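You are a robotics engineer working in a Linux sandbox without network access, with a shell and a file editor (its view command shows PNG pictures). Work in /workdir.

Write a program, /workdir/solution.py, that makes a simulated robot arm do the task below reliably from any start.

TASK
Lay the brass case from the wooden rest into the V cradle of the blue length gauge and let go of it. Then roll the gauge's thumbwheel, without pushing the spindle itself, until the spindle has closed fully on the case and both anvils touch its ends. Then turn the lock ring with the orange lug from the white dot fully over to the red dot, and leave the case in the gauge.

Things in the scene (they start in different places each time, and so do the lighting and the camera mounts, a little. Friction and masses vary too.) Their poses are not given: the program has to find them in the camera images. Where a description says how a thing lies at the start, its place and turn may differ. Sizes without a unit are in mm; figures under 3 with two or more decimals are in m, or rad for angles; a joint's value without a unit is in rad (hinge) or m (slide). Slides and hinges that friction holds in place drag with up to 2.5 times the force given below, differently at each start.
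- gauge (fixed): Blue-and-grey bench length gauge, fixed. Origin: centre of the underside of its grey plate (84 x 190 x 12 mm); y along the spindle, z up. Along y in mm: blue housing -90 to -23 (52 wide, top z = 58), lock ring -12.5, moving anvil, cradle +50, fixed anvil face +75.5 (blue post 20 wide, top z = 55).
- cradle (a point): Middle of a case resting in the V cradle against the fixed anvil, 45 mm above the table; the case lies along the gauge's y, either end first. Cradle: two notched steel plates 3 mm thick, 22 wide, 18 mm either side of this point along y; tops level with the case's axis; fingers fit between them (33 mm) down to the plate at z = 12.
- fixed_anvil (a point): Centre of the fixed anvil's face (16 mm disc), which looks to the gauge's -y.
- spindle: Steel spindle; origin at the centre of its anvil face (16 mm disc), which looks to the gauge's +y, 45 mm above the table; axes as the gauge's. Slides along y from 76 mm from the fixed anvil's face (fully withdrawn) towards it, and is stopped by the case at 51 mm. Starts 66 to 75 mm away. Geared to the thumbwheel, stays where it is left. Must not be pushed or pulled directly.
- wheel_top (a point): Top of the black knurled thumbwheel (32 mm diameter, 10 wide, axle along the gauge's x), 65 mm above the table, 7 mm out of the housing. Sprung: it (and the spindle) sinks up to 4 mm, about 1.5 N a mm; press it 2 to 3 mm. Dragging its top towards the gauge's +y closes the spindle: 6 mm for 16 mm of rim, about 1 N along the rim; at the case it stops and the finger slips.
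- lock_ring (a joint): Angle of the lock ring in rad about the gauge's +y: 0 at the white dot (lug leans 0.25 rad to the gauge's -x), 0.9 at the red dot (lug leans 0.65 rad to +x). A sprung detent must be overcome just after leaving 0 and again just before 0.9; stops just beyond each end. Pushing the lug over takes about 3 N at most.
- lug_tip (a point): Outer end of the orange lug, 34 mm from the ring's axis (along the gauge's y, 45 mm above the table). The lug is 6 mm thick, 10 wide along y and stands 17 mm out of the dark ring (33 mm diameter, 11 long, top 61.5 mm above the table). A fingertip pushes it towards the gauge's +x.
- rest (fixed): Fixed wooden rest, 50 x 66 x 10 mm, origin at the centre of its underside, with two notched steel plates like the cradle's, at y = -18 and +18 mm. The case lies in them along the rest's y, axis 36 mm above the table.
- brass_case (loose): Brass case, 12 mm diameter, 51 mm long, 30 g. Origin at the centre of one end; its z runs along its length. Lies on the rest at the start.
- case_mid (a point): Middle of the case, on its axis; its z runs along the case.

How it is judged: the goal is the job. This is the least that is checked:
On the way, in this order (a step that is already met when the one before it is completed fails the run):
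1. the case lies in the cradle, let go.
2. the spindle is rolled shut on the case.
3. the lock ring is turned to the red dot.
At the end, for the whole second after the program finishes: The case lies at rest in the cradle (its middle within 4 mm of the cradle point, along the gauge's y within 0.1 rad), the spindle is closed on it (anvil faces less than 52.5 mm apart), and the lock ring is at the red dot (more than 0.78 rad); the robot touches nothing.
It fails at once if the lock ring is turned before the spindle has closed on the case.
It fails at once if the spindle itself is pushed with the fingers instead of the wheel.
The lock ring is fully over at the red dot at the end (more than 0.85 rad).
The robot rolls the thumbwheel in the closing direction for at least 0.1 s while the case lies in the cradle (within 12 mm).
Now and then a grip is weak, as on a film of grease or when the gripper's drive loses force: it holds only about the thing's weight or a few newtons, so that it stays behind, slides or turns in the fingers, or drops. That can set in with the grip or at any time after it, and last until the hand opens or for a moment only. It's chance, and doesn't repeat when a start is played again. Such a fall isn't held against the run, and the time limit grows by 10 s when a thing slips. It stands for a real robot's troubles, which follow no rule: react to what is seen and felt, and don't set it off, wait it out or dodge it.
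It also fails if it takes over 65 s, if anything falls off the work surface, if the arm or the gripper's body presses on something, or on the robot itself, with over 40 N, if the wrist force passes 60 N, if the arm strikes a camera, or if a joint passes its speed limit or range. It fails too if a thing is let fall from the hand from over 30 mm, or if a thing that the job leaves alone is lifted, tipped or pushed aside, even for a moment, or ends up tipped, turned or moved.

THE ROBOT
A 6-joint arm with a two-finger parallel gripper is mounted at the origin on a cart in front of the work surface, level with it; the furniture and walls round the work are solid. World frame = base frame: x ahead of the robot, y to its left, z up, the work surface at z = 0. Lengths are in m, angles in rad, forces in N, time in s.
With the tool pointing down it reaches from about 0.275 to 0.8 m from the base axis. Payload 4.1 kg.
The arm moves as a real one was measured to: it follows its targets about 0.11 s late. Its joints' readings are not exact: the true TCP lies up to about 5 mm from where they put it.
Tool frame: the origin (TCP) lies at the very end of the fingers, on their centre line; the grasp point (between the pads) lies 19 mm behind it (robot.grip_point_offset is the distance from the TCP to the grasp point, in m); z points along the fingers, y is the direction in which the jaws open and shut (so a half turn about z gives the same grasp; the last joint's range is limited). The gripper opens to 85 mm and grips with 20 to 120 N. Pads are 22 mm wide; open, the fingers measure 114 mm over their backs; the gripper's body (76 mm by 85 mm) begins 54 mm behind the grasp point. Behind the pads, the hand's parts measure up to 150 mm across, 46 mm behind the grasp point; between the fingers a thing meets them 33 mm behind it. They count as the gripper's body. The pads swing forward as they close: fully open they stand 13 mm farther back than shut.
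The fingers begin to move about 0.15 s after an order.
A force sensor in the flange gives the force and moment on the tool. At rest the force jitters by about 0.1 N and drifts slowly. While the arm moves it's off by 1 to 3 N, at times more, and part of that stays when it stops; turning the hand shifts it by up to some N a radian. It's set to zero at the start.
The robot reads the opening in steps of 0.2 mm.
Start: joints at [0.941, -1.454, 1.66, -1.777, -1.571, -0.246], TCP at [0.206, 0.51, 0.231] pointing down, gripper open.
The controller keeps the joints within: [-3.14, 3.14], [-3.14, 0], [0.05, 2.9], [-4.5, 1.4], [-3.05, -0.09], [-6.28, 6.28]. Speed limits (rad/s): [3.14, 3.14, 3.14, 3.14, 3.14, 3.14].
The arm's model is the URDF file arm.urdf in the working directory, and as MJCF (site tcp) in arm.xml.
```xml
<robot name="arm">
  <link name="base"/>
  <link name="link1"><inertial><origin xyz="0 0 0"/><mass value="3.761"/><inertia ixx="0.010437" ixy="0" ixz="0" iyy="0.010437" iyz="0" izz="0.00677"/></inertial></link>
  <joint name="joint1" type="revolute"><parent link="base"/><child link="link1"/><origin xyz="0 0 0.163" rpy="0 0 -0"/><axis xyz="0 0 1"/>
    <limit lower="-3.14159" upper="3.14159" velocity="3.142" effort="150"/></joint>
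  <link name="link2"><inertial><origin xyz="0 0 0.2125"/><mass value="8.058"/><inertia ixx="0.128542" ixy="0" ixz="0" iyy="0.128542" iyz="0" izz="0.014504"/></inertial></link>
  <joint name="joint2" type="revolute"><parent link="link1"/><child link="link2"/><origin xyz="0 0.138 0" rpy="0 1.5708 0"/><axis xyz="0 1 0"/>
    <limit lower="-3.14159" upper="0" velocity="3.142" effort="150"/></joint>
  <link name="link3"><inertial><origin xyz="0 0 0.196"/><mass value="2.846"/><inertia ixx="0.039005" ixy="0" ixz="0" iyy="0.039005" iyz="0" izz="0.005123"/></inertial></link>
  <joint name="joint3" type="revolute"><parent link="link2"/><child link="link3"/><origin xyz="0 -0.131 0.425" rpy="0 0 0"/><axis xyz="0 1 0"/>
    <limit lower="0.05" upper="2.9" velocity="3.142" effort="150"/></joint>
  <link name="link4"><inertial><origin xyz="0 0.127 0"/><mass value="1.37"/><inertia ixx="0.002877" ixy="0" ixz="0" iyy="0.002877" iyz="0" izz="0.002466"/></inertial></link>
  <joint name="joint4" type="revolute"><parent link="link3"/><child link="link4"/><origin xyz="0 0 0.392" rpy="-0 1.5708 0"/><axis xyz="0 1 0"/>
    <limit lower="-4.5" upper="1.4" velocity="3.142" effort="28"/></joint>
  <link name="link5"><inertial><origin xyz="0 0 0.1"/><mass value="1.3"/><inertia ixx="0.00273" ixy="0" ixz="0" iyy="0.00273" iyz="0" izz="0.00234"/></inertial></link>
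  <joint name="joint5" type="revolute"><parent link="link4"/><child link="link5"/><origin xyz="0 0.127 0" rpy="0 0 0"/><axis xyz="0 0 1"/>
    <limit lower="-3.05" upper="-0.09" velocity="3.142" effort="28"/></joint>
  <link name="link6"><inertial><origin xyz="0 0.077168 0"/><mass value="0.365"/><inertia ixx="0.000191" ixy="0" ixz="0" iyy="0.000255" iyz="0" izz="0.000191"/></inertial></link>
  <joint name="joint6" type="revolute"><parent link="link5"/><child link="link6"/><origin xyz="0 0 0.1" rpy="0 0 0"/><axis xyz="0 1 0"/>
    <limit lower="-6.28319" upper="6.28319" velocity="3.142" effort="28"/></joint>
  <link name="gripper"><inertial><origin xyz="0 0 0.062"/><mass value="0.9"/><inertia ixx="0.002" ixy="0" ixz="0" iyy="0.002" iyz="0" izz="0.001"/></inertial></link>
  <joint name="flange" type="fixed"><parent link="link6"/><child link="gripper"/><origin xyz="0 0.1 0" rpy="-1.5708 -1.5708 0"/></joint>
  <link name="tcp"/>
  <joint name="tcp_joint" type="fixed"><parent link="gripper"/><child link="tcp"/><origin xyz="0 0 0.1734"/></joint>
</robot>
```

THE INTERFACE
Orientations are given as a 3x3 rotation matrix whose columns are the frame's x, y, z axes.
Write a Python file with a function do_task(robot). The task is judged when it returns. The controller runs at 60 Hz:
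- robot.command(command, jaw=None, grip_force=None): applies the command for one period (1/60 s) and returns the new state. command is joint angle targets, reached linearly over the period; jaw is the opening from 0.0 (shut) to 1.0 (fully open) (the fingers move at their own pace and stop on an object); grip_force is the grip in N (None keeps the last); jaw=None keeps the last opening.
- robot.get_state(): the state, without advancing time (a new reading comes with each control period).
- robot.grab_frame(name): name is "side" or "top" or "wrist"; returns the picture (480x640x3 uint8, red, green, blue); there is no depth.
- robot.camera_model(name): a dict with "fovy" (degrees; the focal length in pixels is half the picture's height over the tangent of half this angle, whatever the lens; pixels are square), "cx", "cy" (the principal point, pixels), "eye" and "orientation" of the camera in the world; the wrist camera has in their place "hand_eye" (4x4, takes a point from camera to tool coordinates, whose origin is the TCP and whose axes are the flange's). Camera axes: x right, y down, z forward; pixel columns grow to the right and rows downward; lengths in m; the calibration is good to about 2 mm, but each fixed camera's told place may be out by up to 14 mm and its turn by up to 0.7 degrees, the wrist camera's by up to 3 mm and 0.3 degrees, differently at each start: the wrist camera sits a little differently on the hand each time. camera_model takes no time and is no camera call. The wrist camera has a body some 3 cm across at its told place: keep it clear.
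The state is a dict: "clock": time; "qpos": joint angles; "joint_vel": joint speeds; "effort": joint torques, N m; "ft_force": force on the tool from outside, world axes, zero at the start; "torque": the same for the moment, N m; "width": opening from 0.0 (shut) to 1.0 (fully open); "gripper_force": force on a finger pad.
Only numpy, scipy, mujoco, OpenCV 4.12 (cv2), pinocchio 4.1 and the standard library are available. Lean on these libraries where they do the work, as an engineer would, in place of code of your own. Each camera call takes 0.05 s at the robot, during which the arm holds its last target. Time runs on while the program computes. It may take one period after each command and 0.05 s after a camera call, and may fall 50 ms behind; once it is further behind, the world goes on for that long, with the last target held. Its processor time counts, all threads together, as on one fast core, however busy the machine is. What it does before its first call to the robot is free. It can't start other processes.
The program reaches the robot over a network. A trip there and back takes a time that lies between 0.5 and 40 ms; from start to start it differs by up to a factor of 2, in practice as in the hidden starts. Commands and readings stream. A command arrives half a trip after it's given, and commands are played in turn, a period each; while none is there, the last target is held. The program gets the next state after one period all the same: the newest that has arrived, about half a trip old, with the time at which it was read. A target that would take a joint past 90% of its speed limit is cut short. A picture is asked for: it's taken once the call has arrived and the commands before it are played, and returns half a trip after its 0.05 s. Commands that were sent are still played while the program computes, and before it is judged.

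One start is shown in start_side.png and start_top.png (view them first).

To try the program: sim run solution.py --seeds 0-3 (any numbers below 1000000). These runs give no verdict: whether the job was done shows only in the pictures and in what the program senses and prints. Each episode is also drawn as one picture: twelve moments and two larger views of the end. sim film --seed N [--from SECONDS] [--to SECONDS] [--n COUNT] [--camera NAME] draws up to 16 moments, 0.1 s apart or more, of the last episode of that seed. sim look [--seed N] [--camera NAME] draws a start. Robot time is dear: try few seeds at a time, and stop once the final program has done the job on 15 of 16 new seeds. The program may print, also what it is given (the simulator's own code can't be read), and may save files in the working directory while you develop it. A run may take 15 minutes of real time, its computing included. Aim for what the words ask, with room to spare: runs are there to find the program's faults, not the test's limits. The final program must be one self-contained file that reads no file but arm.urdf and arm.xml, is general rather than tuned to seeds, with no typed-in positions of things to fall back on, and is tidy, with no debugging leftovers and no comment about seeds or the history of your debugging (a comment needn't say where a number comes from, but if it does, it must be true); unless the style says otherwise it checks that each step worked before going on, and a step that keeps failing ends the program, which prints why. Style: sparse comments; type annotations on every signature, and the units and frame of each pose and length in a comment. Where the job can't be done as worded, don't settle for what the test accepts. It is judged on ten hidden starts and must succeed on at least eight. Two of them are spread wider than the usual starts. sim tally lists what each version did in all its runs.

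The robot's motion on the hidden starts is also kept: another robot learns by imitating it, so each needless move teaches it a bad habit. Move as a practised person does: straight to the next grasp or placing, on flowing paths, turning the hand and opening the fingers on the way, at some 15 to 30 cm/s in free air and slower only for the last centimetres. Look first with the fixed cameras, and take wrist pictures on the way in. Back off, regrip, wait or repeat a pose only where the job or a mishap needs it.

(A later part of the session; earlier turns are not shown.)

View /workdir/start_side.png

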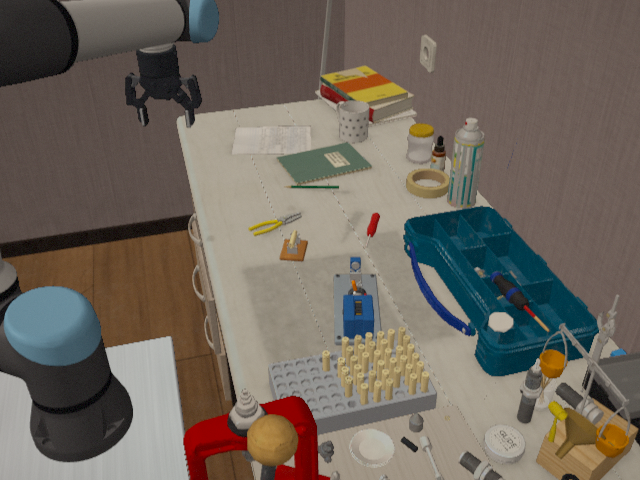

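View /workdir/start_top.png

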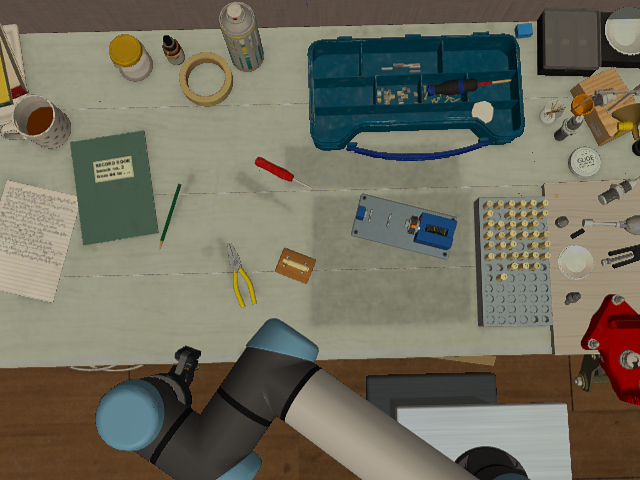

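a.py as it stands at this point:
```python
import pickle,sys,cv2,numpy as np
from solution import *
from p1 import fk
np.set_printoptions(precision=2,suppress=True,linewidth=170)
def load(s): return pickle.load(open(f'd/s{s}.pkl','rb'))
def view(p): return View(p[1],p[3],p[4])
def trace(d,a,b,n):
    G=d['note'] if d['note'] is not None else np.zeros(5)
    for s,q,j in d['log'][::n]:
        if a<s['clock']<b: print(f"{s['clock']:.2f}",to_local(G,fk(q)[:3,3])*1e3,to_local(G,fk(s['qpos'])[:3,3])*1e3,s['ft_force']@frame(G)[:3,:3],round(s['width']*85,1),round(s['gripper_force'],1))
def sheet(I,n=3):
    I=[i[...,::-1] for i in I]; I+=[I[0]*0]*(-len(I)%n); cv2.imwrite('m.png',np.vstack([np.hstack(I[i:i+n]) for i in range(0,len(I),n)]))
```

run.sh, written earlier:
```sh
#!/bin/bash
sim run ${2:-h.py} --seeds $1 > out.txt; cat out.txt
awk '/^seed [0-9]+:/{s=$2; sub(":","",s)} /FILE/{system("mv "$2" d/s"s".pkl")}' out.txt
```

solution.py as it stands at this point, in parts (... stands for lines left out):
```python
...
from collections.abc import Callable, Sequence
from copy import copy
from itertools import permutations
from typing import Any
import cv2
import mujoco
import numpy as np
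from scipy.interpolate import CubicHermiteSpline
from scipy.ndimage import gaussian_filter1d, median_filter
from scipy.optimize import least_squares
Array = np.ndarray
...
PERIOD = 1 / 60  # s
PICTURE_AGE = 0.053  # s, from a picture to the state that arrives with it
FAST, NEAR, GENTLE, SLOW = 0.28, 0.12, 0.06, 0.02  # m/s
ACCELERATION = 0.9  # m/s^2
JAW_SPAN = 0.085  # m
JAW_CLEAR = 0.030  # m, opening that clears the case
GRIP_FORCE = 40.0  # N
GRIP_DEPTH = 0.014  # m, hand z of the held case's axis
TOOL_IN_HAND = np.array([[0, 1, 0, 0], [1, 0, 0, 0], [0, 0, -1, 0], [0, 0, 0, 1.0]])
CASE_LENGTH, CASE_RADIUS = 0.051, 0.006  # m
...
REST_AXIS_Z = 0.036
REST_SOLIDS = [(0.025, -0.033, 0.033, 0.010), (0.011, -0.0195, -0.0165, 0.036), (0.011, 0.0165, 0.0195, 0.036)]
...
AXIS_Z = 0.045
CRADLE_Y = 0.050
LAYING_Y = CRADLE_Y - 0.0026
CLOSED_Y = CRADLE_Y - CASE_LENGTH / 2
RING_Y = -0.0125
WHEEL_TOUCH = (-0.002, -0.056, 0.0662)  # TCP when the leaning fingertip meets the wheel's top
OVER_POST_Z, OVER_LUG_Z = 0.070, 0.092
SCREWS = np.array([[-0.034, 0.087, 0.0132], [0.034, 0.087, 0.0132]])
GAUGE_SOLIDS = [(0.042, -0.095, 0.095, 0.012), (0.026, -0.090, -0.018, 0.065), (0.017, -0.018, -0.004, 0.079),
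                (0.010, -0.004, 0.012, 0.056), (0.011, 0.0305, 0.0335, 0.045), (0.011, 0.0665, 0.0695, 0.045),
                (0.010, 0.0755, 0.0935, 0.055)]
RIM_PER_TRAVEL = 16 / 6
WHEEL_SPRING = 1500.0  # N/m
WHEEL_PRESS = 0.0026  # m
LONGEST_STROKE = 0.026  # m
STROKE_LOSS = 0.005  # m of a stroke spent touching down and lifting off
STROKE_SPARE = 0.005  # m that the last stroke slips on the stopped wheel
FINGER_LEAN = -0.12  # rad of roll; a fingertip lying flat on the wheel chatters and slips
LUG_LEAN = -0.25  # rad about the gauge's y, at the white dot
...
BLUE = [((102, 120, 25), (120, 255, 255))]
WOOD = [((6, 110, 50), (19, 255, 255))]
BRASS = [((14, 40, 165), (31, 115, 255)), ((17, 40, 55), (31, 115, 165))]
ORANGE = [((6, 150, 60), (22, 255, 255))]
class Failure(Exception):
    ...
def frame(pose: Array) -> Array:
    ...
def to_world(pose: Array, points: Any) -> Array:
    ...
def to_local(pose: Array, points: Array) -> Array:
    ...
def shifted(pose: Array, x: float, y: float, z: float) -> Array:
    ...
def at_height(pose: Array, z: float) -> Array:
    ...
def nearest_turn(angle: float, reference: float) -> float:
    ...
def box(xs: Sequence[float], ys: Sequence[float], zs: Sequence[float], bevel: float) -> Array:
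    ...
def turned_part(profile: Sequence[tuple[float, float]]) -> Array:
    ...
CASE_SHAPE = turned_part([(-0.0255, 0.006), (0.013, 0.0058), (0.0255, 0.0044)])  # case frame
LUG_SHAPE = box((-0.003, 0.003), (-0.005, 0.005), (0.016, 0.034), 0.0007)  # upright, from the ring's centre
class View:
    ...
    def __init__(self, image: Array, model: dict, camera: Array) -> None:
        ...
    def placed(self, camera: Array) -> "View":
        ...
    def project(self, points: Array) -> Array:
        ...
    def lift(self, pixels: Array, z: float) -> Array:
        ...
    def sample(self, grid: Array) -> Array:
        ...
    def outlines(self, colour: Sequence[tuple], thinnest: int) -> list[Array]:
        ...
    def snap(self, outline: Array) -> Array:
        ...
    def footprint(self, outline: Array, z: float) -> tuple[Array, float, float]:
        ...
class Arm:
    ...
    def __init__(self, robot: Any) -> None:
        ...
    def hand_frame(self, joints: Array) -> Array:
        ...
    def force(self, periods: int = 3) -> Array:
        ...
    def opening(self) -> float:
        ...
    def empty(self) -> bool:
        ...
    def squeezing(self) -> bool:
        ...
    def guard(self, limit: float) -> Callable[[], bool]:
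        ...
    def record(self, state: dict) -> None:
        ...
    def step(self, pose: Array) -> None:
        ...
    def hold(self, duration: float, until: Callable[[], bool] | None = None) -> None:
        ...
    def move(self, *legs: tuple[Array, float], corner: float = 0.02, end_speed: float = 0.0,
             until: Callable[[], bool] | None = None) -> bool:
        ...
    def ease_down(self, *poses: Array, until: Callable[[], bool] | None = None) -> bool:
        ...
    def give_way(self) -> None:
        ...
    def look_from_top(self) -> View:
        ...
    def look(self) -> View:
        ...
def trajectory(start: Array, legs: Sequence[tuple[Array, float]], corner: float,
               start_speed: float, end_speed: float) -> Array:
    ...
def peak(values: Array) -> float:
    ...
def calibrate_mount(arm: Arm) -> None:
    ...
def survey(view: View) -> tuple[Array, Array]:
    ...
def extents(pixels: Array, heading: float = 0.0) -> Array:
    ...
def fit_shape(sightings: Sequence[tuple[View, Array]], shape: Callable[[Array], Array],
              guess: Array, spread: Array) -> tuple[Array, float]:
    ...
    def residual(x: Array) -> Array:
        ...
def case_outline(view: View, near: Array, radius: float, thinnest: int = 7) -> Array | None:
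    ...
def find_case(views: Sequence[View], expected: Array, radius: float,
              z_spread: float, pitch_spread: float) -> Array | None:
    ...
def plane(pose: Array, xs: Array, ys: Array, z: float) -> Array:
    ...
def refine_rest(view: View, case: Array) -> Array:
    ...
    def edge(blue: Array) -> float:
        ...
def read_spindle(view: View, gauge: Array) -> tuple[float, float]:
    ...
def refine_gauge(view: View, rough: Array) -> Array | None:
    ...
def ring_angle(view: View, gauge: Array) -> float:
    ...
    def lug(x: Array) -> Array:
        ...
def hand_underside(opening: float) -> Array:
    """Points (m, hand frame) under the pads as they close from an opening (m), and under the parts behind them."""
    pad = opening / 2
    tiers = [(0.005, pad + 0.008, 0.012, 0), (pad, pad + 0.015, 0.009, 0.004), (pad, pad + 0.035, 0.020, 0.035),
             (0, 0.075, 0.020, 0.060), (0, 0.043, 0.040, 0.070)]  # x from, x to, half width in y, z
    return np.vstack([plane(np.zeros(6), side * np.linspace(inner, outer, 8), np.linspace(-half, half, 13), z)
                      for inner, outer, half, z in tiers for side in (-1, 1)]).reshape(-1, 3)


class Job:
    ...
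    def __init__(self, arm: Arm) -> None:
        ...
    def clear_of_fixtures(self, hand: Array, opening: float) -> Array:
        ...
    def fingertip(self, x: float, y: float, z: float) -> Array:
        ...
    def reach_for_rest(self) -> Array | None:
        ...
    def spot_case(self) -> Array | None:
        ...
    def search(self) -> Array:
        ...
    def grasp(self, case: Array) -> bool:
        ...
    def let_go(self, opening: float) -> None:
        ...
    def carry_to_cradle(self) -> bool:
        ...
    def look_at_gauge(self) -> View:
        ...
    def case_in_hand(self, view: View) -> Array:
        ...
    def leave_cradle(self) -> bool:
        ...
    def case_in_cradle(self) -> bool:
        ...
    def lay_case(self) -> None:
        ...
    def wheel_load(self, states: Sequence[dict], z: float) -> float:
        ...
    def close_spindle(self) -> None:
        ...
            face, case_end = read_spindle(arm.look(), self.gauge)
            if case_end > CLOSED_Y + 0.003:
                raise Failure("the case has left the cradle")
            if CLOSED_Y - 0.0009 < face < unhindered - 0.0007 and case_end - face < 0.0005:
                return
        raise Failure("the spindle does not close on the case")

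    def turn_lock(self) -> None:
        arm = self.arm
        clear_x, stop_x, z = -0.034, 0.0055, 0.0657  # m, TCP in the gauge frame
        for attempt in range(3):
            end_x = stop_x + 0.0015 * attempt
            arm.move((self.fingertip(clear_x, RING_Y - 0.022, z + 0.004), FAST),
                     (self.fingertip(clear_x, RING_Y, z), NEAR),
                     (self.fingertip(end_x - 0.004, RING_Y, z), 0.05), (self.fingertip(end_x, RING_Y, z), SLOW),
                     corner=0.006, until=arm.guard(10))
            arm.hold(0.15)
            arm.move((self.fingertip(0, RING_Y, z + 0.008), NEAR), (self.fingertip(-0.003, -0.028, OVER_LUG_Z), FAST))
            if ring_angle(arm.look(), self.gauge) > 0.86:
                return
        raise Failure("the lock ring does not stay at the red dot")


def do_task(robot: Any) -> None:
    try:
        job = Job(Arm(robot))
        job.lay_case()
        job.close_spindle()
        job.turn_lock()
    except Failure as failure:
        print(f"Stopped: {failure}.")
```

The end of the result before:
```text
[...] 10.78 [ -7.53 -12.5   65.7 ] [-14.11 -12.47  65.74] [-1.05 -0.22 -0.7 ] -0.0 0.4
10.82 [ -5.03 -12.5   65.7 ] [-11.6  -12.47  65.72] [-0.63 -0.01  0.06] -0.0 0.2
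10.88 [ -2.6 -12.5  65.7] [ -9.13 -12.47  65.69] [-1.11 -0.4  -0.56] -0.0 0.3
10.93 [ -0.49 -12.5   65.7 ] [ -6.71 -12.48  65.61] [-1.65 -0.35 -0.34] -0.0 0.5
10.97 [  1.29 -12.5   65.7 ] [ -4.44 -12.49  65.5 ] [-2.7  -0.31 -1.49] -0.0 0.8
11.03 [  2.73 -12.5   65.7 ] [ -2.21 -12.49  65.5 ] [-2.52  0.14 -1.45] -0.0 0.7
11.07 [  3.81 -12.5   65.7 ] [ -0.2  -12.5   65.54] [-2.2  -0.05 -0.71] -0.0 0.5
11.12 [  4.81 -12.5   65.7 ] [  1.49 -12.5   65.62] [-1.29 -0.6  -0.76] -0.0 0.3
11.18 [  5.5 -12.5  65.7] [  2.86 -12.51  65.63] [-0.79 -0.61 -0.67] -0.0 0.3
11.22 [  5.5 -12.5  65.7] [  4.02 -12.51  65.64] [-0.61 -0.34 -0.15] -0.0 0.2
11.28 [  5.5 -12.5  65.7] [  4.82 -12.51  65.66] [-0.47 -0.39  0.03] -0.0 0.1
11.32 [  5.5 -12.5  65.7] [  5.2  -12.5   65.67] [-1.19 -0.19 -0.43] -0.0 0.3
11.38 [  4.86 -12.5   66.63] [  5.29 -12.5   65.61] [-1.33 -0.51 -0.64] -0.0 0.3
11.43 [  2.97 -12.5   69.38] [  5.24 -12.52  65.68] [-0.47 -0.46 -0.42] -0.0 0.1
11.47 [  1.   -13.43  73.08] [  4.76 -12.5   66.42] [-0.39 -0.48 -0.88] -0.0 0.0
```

```bash
cd /workdir; python - <<'E'
s=open('solution.py').read()
a=s.index("    def turn_lock"); b=s.index("def do_task")
s=s[:a]+'''    def turn_lock(self) -> None:
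        """Push the lug over with the flat edges of the pads; the fingers' stepped backs would wedge on it."""
        def pusher(x: float, y: float, z: float) -> Array:
            """Pose of the hand turned to the gauge's +x, with its TCP at x, y, z (m, gauge frame)."""
            return shifted(self.gauge, x, y, z) + [0, 0, 0, -np.pi / 2, -FINGER_LEAN, 0]

        arm = self.arm
        clear_x, stop_x, z = -0.030, 0.0055, 0.0685  # m, TCP in the gauge frame
        approach = [(pusher(clear_x, RING_Y - 0.028, z + 0.003), FAST)]
        for attempt in range(3):
            end_x = stop_x + 0.0012 * attempt
            arm.move(*approach, (pusher(clear_x, RING_Y, z), NEAR), (pusher(end_x - 0.004, RING_Y, z), 0.05),
                     (pusher(end_x, RING_Y, z), SLOW), corner=0.008, until=arm.guard(15))
            approach = []
            arm.hold(0.15)
            arm.move((pusher(-0.002, RING_Y, z + 0.006), NEAR), (pusher(-0.010, RING_Y, OVER_LUG_Z), NEAR))
            arm.hold(0.1)
            if ring_angle(arm.look(), self.gauge) > 0.86:
                return
        raise Failure("the lock ring does not stay at the red dot")


'''+s[b:]
s=s.replace("(pad, pad + 0.015, 0.009, 0.004)","(pad, pad + 0.018, 0.009, 0.004)")
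open('solution.py','w').write(s)
E
./run.sh 15-20 | grep -v -e drawn -e FILE; python -c "
from a import *
for i in (15,16):
  d=load(i);t=d['pics'][-1][2];trace(d,t-1.65,t-.4,3);print()
sheet([load(i)['pics'][-1][1] for i in range(15,21)])"
```

View /workdir/m.png

```text
seed 15: ran (13.7 s)
  peaks (forces smoothed over 0.04 s; joint_speed as a share of its limit): {'wrist_N': 6.65, 'joint_speed': 0.6}
  printed:
    1.98 reach_for_rest (array([ 0.2,  2.1, 36. ]), array([ 515.3,  443.1,    1. , -133. ]), array([ 539.2,  252.7,    1. , -276.2]))
    4.34 case_in_hand [ 0.1  0.6 14.   2.3  0.   0. ]
    5.81 leave_cradle (True, array([ 537.2,  253.5,    0.8, -278. ]), array([ 0.1, 44.7, 45. ]))
    7.33 wheel_load (3.7, 63.6)
    7.41 read_spindle [15.8 22.8]
    8.54 wheel_load (3.7, np.float64(63.5))
    8.62 read_spindle [23.9 23.9]
    9.43 wheel_load (4.3, np.float64(63.5))
    9.51 read_spindle [25.2 25.2]
    12.39 ring_angle 881.9
seed 16: ran (14.16 s)
  peaks (forces smoothed over 0.04 s; joint_speed as a share of its limit): {'wrist_N': 5.05, 'joint_speed': 0.58}
  printed:
    2.01 reach_for_rest (array([ 0.1,  0.8, 36. ]), array([462.4, 344.5,   0.7, 273.4]), array([470.9, 141.5,   0.7, -92.8]))
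    4.47 case_in_hand [ 0.2  0.8 14.   2.5  0.   0. ]
    5.96 leave_cradle (True, array([471.6, 139.1,   0.9, -97.2]), array([-0.1, 47.6, 45. ]))
    7.47 wheel_load (2.8, 63.6)
    7.58 read_spindle [12.1 22.4]
    8.72 wheel_load (3.5, np.float64(63.2))
    8.82 read_spindle [20.4 22.4]
    9.86 wheel_load (3.3, np.float64(63.1))
    9.95 read_spindle [24.5 24.5]
    12.84 ring_angle 889.1
seed 17: ran (14.26 s)
  peaks (forces smoothed over 0.04 s; joint_speed as a share of its limit): {'wrist_N': 4.65, 'joint_speed': 0.58}
  printed:
    1.93 reach_for_rest (array([-0.1, -3.4, 36. ]), array([469.3, 367.5,   0.2,  84.3]), array([530.7, 124.7,   0.2, -83.8]))
    4.53 case_in_hand [ 0.1 -0.  14.   2.2  0.   0. ]
    6.01 leave_cradle (True, array([530. , 124.1,   1.2, -87.2]), array([-0.1, 48. , 45. ]))
    7.53 wheel_load (2.8, 63.6)
    7.62 read_spindle [11.3 22.9]
    8.78 wheel_load (3.2, np.float64(63.2))
    8.87 read_spindle [19.7 22.8]
    9.95 wheel_load (3.5, np.float64(63.0))
    10.05 read_spindle [24.7 24.7]
    12.94 ring_angle 892.0
seed 18: ran (13.84 s)
  peaks (forces smoothed over 0.04 s; joint_speed as a share of its limit): {'wrist_N': 6.33, 'joint_speed': 0.58}
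  printed:
    1.79 reach_for_rest (array([ 0. , -2.6, 36. ]), array([ 430.6,  396.1,    0.2, -399.9]), array([489.1, 173.3,   0.2,  84.3]))
    4.35 case_in_hand [ 0.2  0.1 14.  -5.1  0.   0. ]
    5.86 leave_cradle (True, array([490.9, 169. ,   0.9,  75.5]), array([-0.1, 47. , 45. ]))
    7.38 wheel_load (2.6, 63.6)
    7.47 read_spindle [16.2 22.7]
    8.62 wheel_load (3.4, np.float64(63.2))
    8.72 read_spindle [24. 24.]
    9.54 wheel_load (4.1, np.float64(63.0))
    9.63 read_spindle [24.7 24.7]
    12.53 ring_angle 898.0
seed 19: ran (13.57 s)
  peaks (forces smoothed over 0.04 s; joint_speed as a share of its limit): {'wrist_N': 5.51, 'joint_speed': 0.6}
  printed:
    1.63 reach_for_rest (array([-0.1,  1.7, 36. ]), array([387.7, 434.8,   0.2,  27.2]), array([ 413.3,  219. ,    0.2, -261.8]))
    4.11 case_in_hand [ 0.2 -0.  14.  -1.5  0.   0. ]
    5.58 leave_cradle (True, array([ 411.3,  217.4,    0.6, -272.4]), array([-0.1, 45.3, 45. ]))
    7.09 wheel_load (2.9, 63.6)
    7.17 read_spindle [14.1 22.8]
    8.32 wheel_load (2.9, np.float64(63.3))
    8.40 read_spindle [22.7 22.7]
    9.30 wheel_load (3.6, np.float64(62.9))
    9.38 read_spindle [24.5 24.5]
    12.27 ring_angle 894.3
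seed 20: ran (14.1 s)
  peaks (forces smoothed over 0.04 s; joint_speed as a share of its limit): {'wrist_N': 5.27, 'joint_speed': 0.58}
  printed:
    2.17 reach_for_rest (array([-0.2, -1.3, 36. ]), array([521.7, 344.5,   0.7, 400.6]), array([529.3, 136.4,   0.7,  39. ]))
    4.61 case_in_hand [ 0.2  0.5 14.  -1.1  0.   0. ]
    6.05 leave_cradle (True, array([527.9, 138.2,   1.1,   9.6]), array([-0.4, 48.9, 45. ]))
    7.57 wheel_load (3.2, 63.6)
    7.65 read_spindle [13.2 22.7]
    8.78 wheel_load (3.0, np.float64(63.4))
    8.87 read_spindle [21.6 22.7]
    9.82 wheel_load (3.9, np.float64(63.1))
    9.90 read_spindle [24.5 24.5]
    12.78 ring_angle 898.4
6 run
10.76 [-30.   -24.41  69.78] [-29.67 -36.86  71.1 ] [ 2.55 -3.82  0.72] 0.0 0.0
10.81 [-29.89 -18.67  69.16] [-29.86 -32.75  70.65] [ 2.42 -3.3   0.7 ] 0.0 0.0
10.86 [-28.38 -14.91  68.76] [-29.87 -27.61  70.16] [ 2.49 -3.17  0.23] 0.0 0.0
10.91 [-25.41 -12.97  68.55] [-29.69 -22.33  69.6 ] [ 1.49 -2.38  0.07] 0.0 0.0
10.96 [-22.49 -12.51  68.5 ] [-28.68 -17.98  69.13] [ 1.16 -2.39  0.47] 0.0 0.0
11.01 [-19.98 -12.5   68.5 ] [-26.68 -15.09  68.81] [ 1.57 -1.72  0.24] 0.0 0.0
11.06 [-17.48 -12.5   68.5 ] [-24.14 -13.58  68.64] [ 1.39 -2.31  0.01] 0.0 0.0
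11.11 [-14.98 -12.5   68.5 ] [-21.61 -12.91  68.54] [ 1.49 -2.65  0.63] 0.0 0.0
11.16 [-12.48 -12.5   68.5 ] [-19.14 -12.65  68.52] [-0.92 -2.88  3.52] 0.0 1.2
11.21 [ -9.98 -12.5   68.5 ] [-16.68 -12.51  68.51] [-0.41 -2.67  3.43] 0.0 1.0
11.26 [ -7.48 -12.5   68.5 ] [-14.15 -12.46  68.55] [ 0.06 -2.51  2.99] 0.0 0.9
11.31 [ -5.01 -12.5   68.5 ] [-11.59 -12.43  68.57] [ 1.01 -3.05  2.52] 0.0 0.6
11.36 [ -2.74 -12.5   68.5 ] [ -9.06 -12.46  68.56] [ 1.21 -3.32  1.17] 0.0 0.6
11.41 [ -0.73 -12.5   68.5 ] [ -6.68 -12.45  68.5 ] [ 0.92 -2.82 -0.52] 0.0 0.6
11.46 [  1.01 -12.5   68.5 ] [ -4.55 -12.45  68.32] [-0.42 -3.09 -0.72] 0.0 1.0
11.51 [  2.47 -12.5   68.5 ] [ -2.48 -12.51  68.23] [ 0.11 -3.23  0.28] 0.0 0.9
11.56 [  3.61 -12.5   68.5 ] [ -0.54 -12.5   68.25] [ 0.16 -2.57  0.21] 0.0 0.6
11.61 [  4.61 -12.5   68.5 ] [  1.19 -12.5   68.31] [ 0.96 -2.45  0.75] 0.0 0.4
11.66 [  5.47 -12.5   68.5 ] [  2.58 -12.51  68.36] [ 0.98 -3.32  0.66] 0.0 0.3
11.71 [  5.5 -12.5  68.5] [  3.78 -12.51  68.4 ] [ 1.15 -2.61  0.28] 0.0 0.3
11.76 [  5.5 -12.5  68.5] [  4.67 -12.51  68.43] [ 1.8  -2.97  0.81] 0.0 0.2
11.81 [  5.5 -12.5  68.5] [  5.15 -12.51  68.44] [ 1.62 -3.14  0.31] 0.0 0.2
11.86 [  5.11 -12.5   68.81] [  5.31 -12.5   68.44] [ 1.44 -2.67  0.4 ] 0.0 0.2
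11.91 [  3.06 -12.5   70.45] [  5.33 -12.48  68.45] [ 1.67 -2.84  0.56] 0.0 0.2
11.96 [ -0.49 -12.5   73.78] [  4.94 -12.54  68.78] [ 2.35 -3.21  0.37] 0.0 0.0

11.20 [-30.   -24.45  69.78] [-29.54 -37.83  71.22] [-4.39  2.3  -0.25] 0.0 0.0
11.25 [-29.89 -18.7   69.16] [-29.79 -34.26  70.8 ] [-5.06  1.82 -0.09] 0.0 0.0
11.30 [-28.39 -14.92  68.76] [-29.86 -29.42  70.33] [-4.07  1.72 -1.09] 0.0 0.0
11.35 [-25.43 -12.98  68.55] [-29.81 -24.09  69.74] [-4.95  3.34 -1.63] 0.0 0.0
11.40 [-22.51 -12.51  68.5 ] [-29.14 -19.34  69.26] [-4.59  3.65 -1.18] 0.0 0.0
11.45 [-20.  -12.5  68.5] [-27.43 -15.93  68.89] [-4.51  3.26 -1.52] 0.0 0.0
11.50 [-17.5 -12.5  68.5] [-24.99 -13.97  68.71] [-4.7   2.9  -1.16] 0.0 0.0
11.55 [-15.  -12.5  68.5] [-22.44 -13.08  68.59] [-4.24  2.77 -0.28] 0.0 0.0
11.60 [-12.5 -12.5  68.5] [-19.95 -12.72  68.51] [-7.52  1.52  1.23] 0.0 1.3
11.65 [-10.  -12.5  68.5] [-17.5  -12.62  68.47] [-7.49  1.81  0.83] 0.0 1.1
11.70 [ -7.5 -12.5  68.5] [-14.99 -12.54  68.5 ] [-6.68  1.75  1.3 ] 0.0 1.1
11.75 [ -5.02 -12.5   68.5 ] [-12.45 -12.5   68.51] [-5.87  1.99  1.29] 0.0 0.8
11.80 [ -2.76 -12.5   68.5 ] [ -9.91 -12.47  68.55] [-5.12  2.35  0.48] 0.0 0.5
11.85 [ -0.75 -12.5   68.5 ] [ -7.46 -12.49  68.5 ] [-5.62  2.28 -0.46] 0.0 0.7
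11.90 [  1.  -12.5  68.5] [ -5.26 -12.48  68.35] [-6.72  3.   -1.71] 0.0 1.1
11.95 [  2.46 -12.5   68.5 ] [ -3.21 -12.48  68.2 ] [-7.32  3.07 -2.05] 0.0 1.0
12.00 [  3.6 -12.5  68.5] [ -1.18 -12.49  68.23] [-7.15  2.86 -1.33] 0.0 0.8
12.05 [  4.6 -12.5  68.5] [  0.6  -12.48  68.29] [-6.85  2.62 -0.68] 0.0 0.6
12.10 [  5.47 -12.5   68.5 ] [  2.11 -12.5   68.38] [-5.93  2.77 -0.52] 0.0 0.5
12.15 [  5.5 -12.5  68.5] [  3.36 -12.48  68.38] [-6.01  2.42 -1.06] 0.0 0.4
12.20 [  5.5 -12.5  68.5] [  4.39 -12.5   68.43] [-5.63  2.55 -0.57] 0.0 0.3
12.25 [  5.5 -12.5  68.5] [  4.96 -12.51  68.41] [-5.43  2.81  0.06] 0.0 0.3
12.30 [  5.11 -12.5   68.81] [  5.23 -12.5   68.42] [-5.46  2.59 -0.63] 0.0 0.3
12.35 [  3.06 -12.5   70.45] [  5.34 -12.51  68.43] [-5.75  2.46 -0.45] 0.0 0.3
12.40 [ -0.49 -12.5   73.78] [  5.14 -12.51  68.58] [-4.58  2.16 -0.37] 0.0 0.0
```

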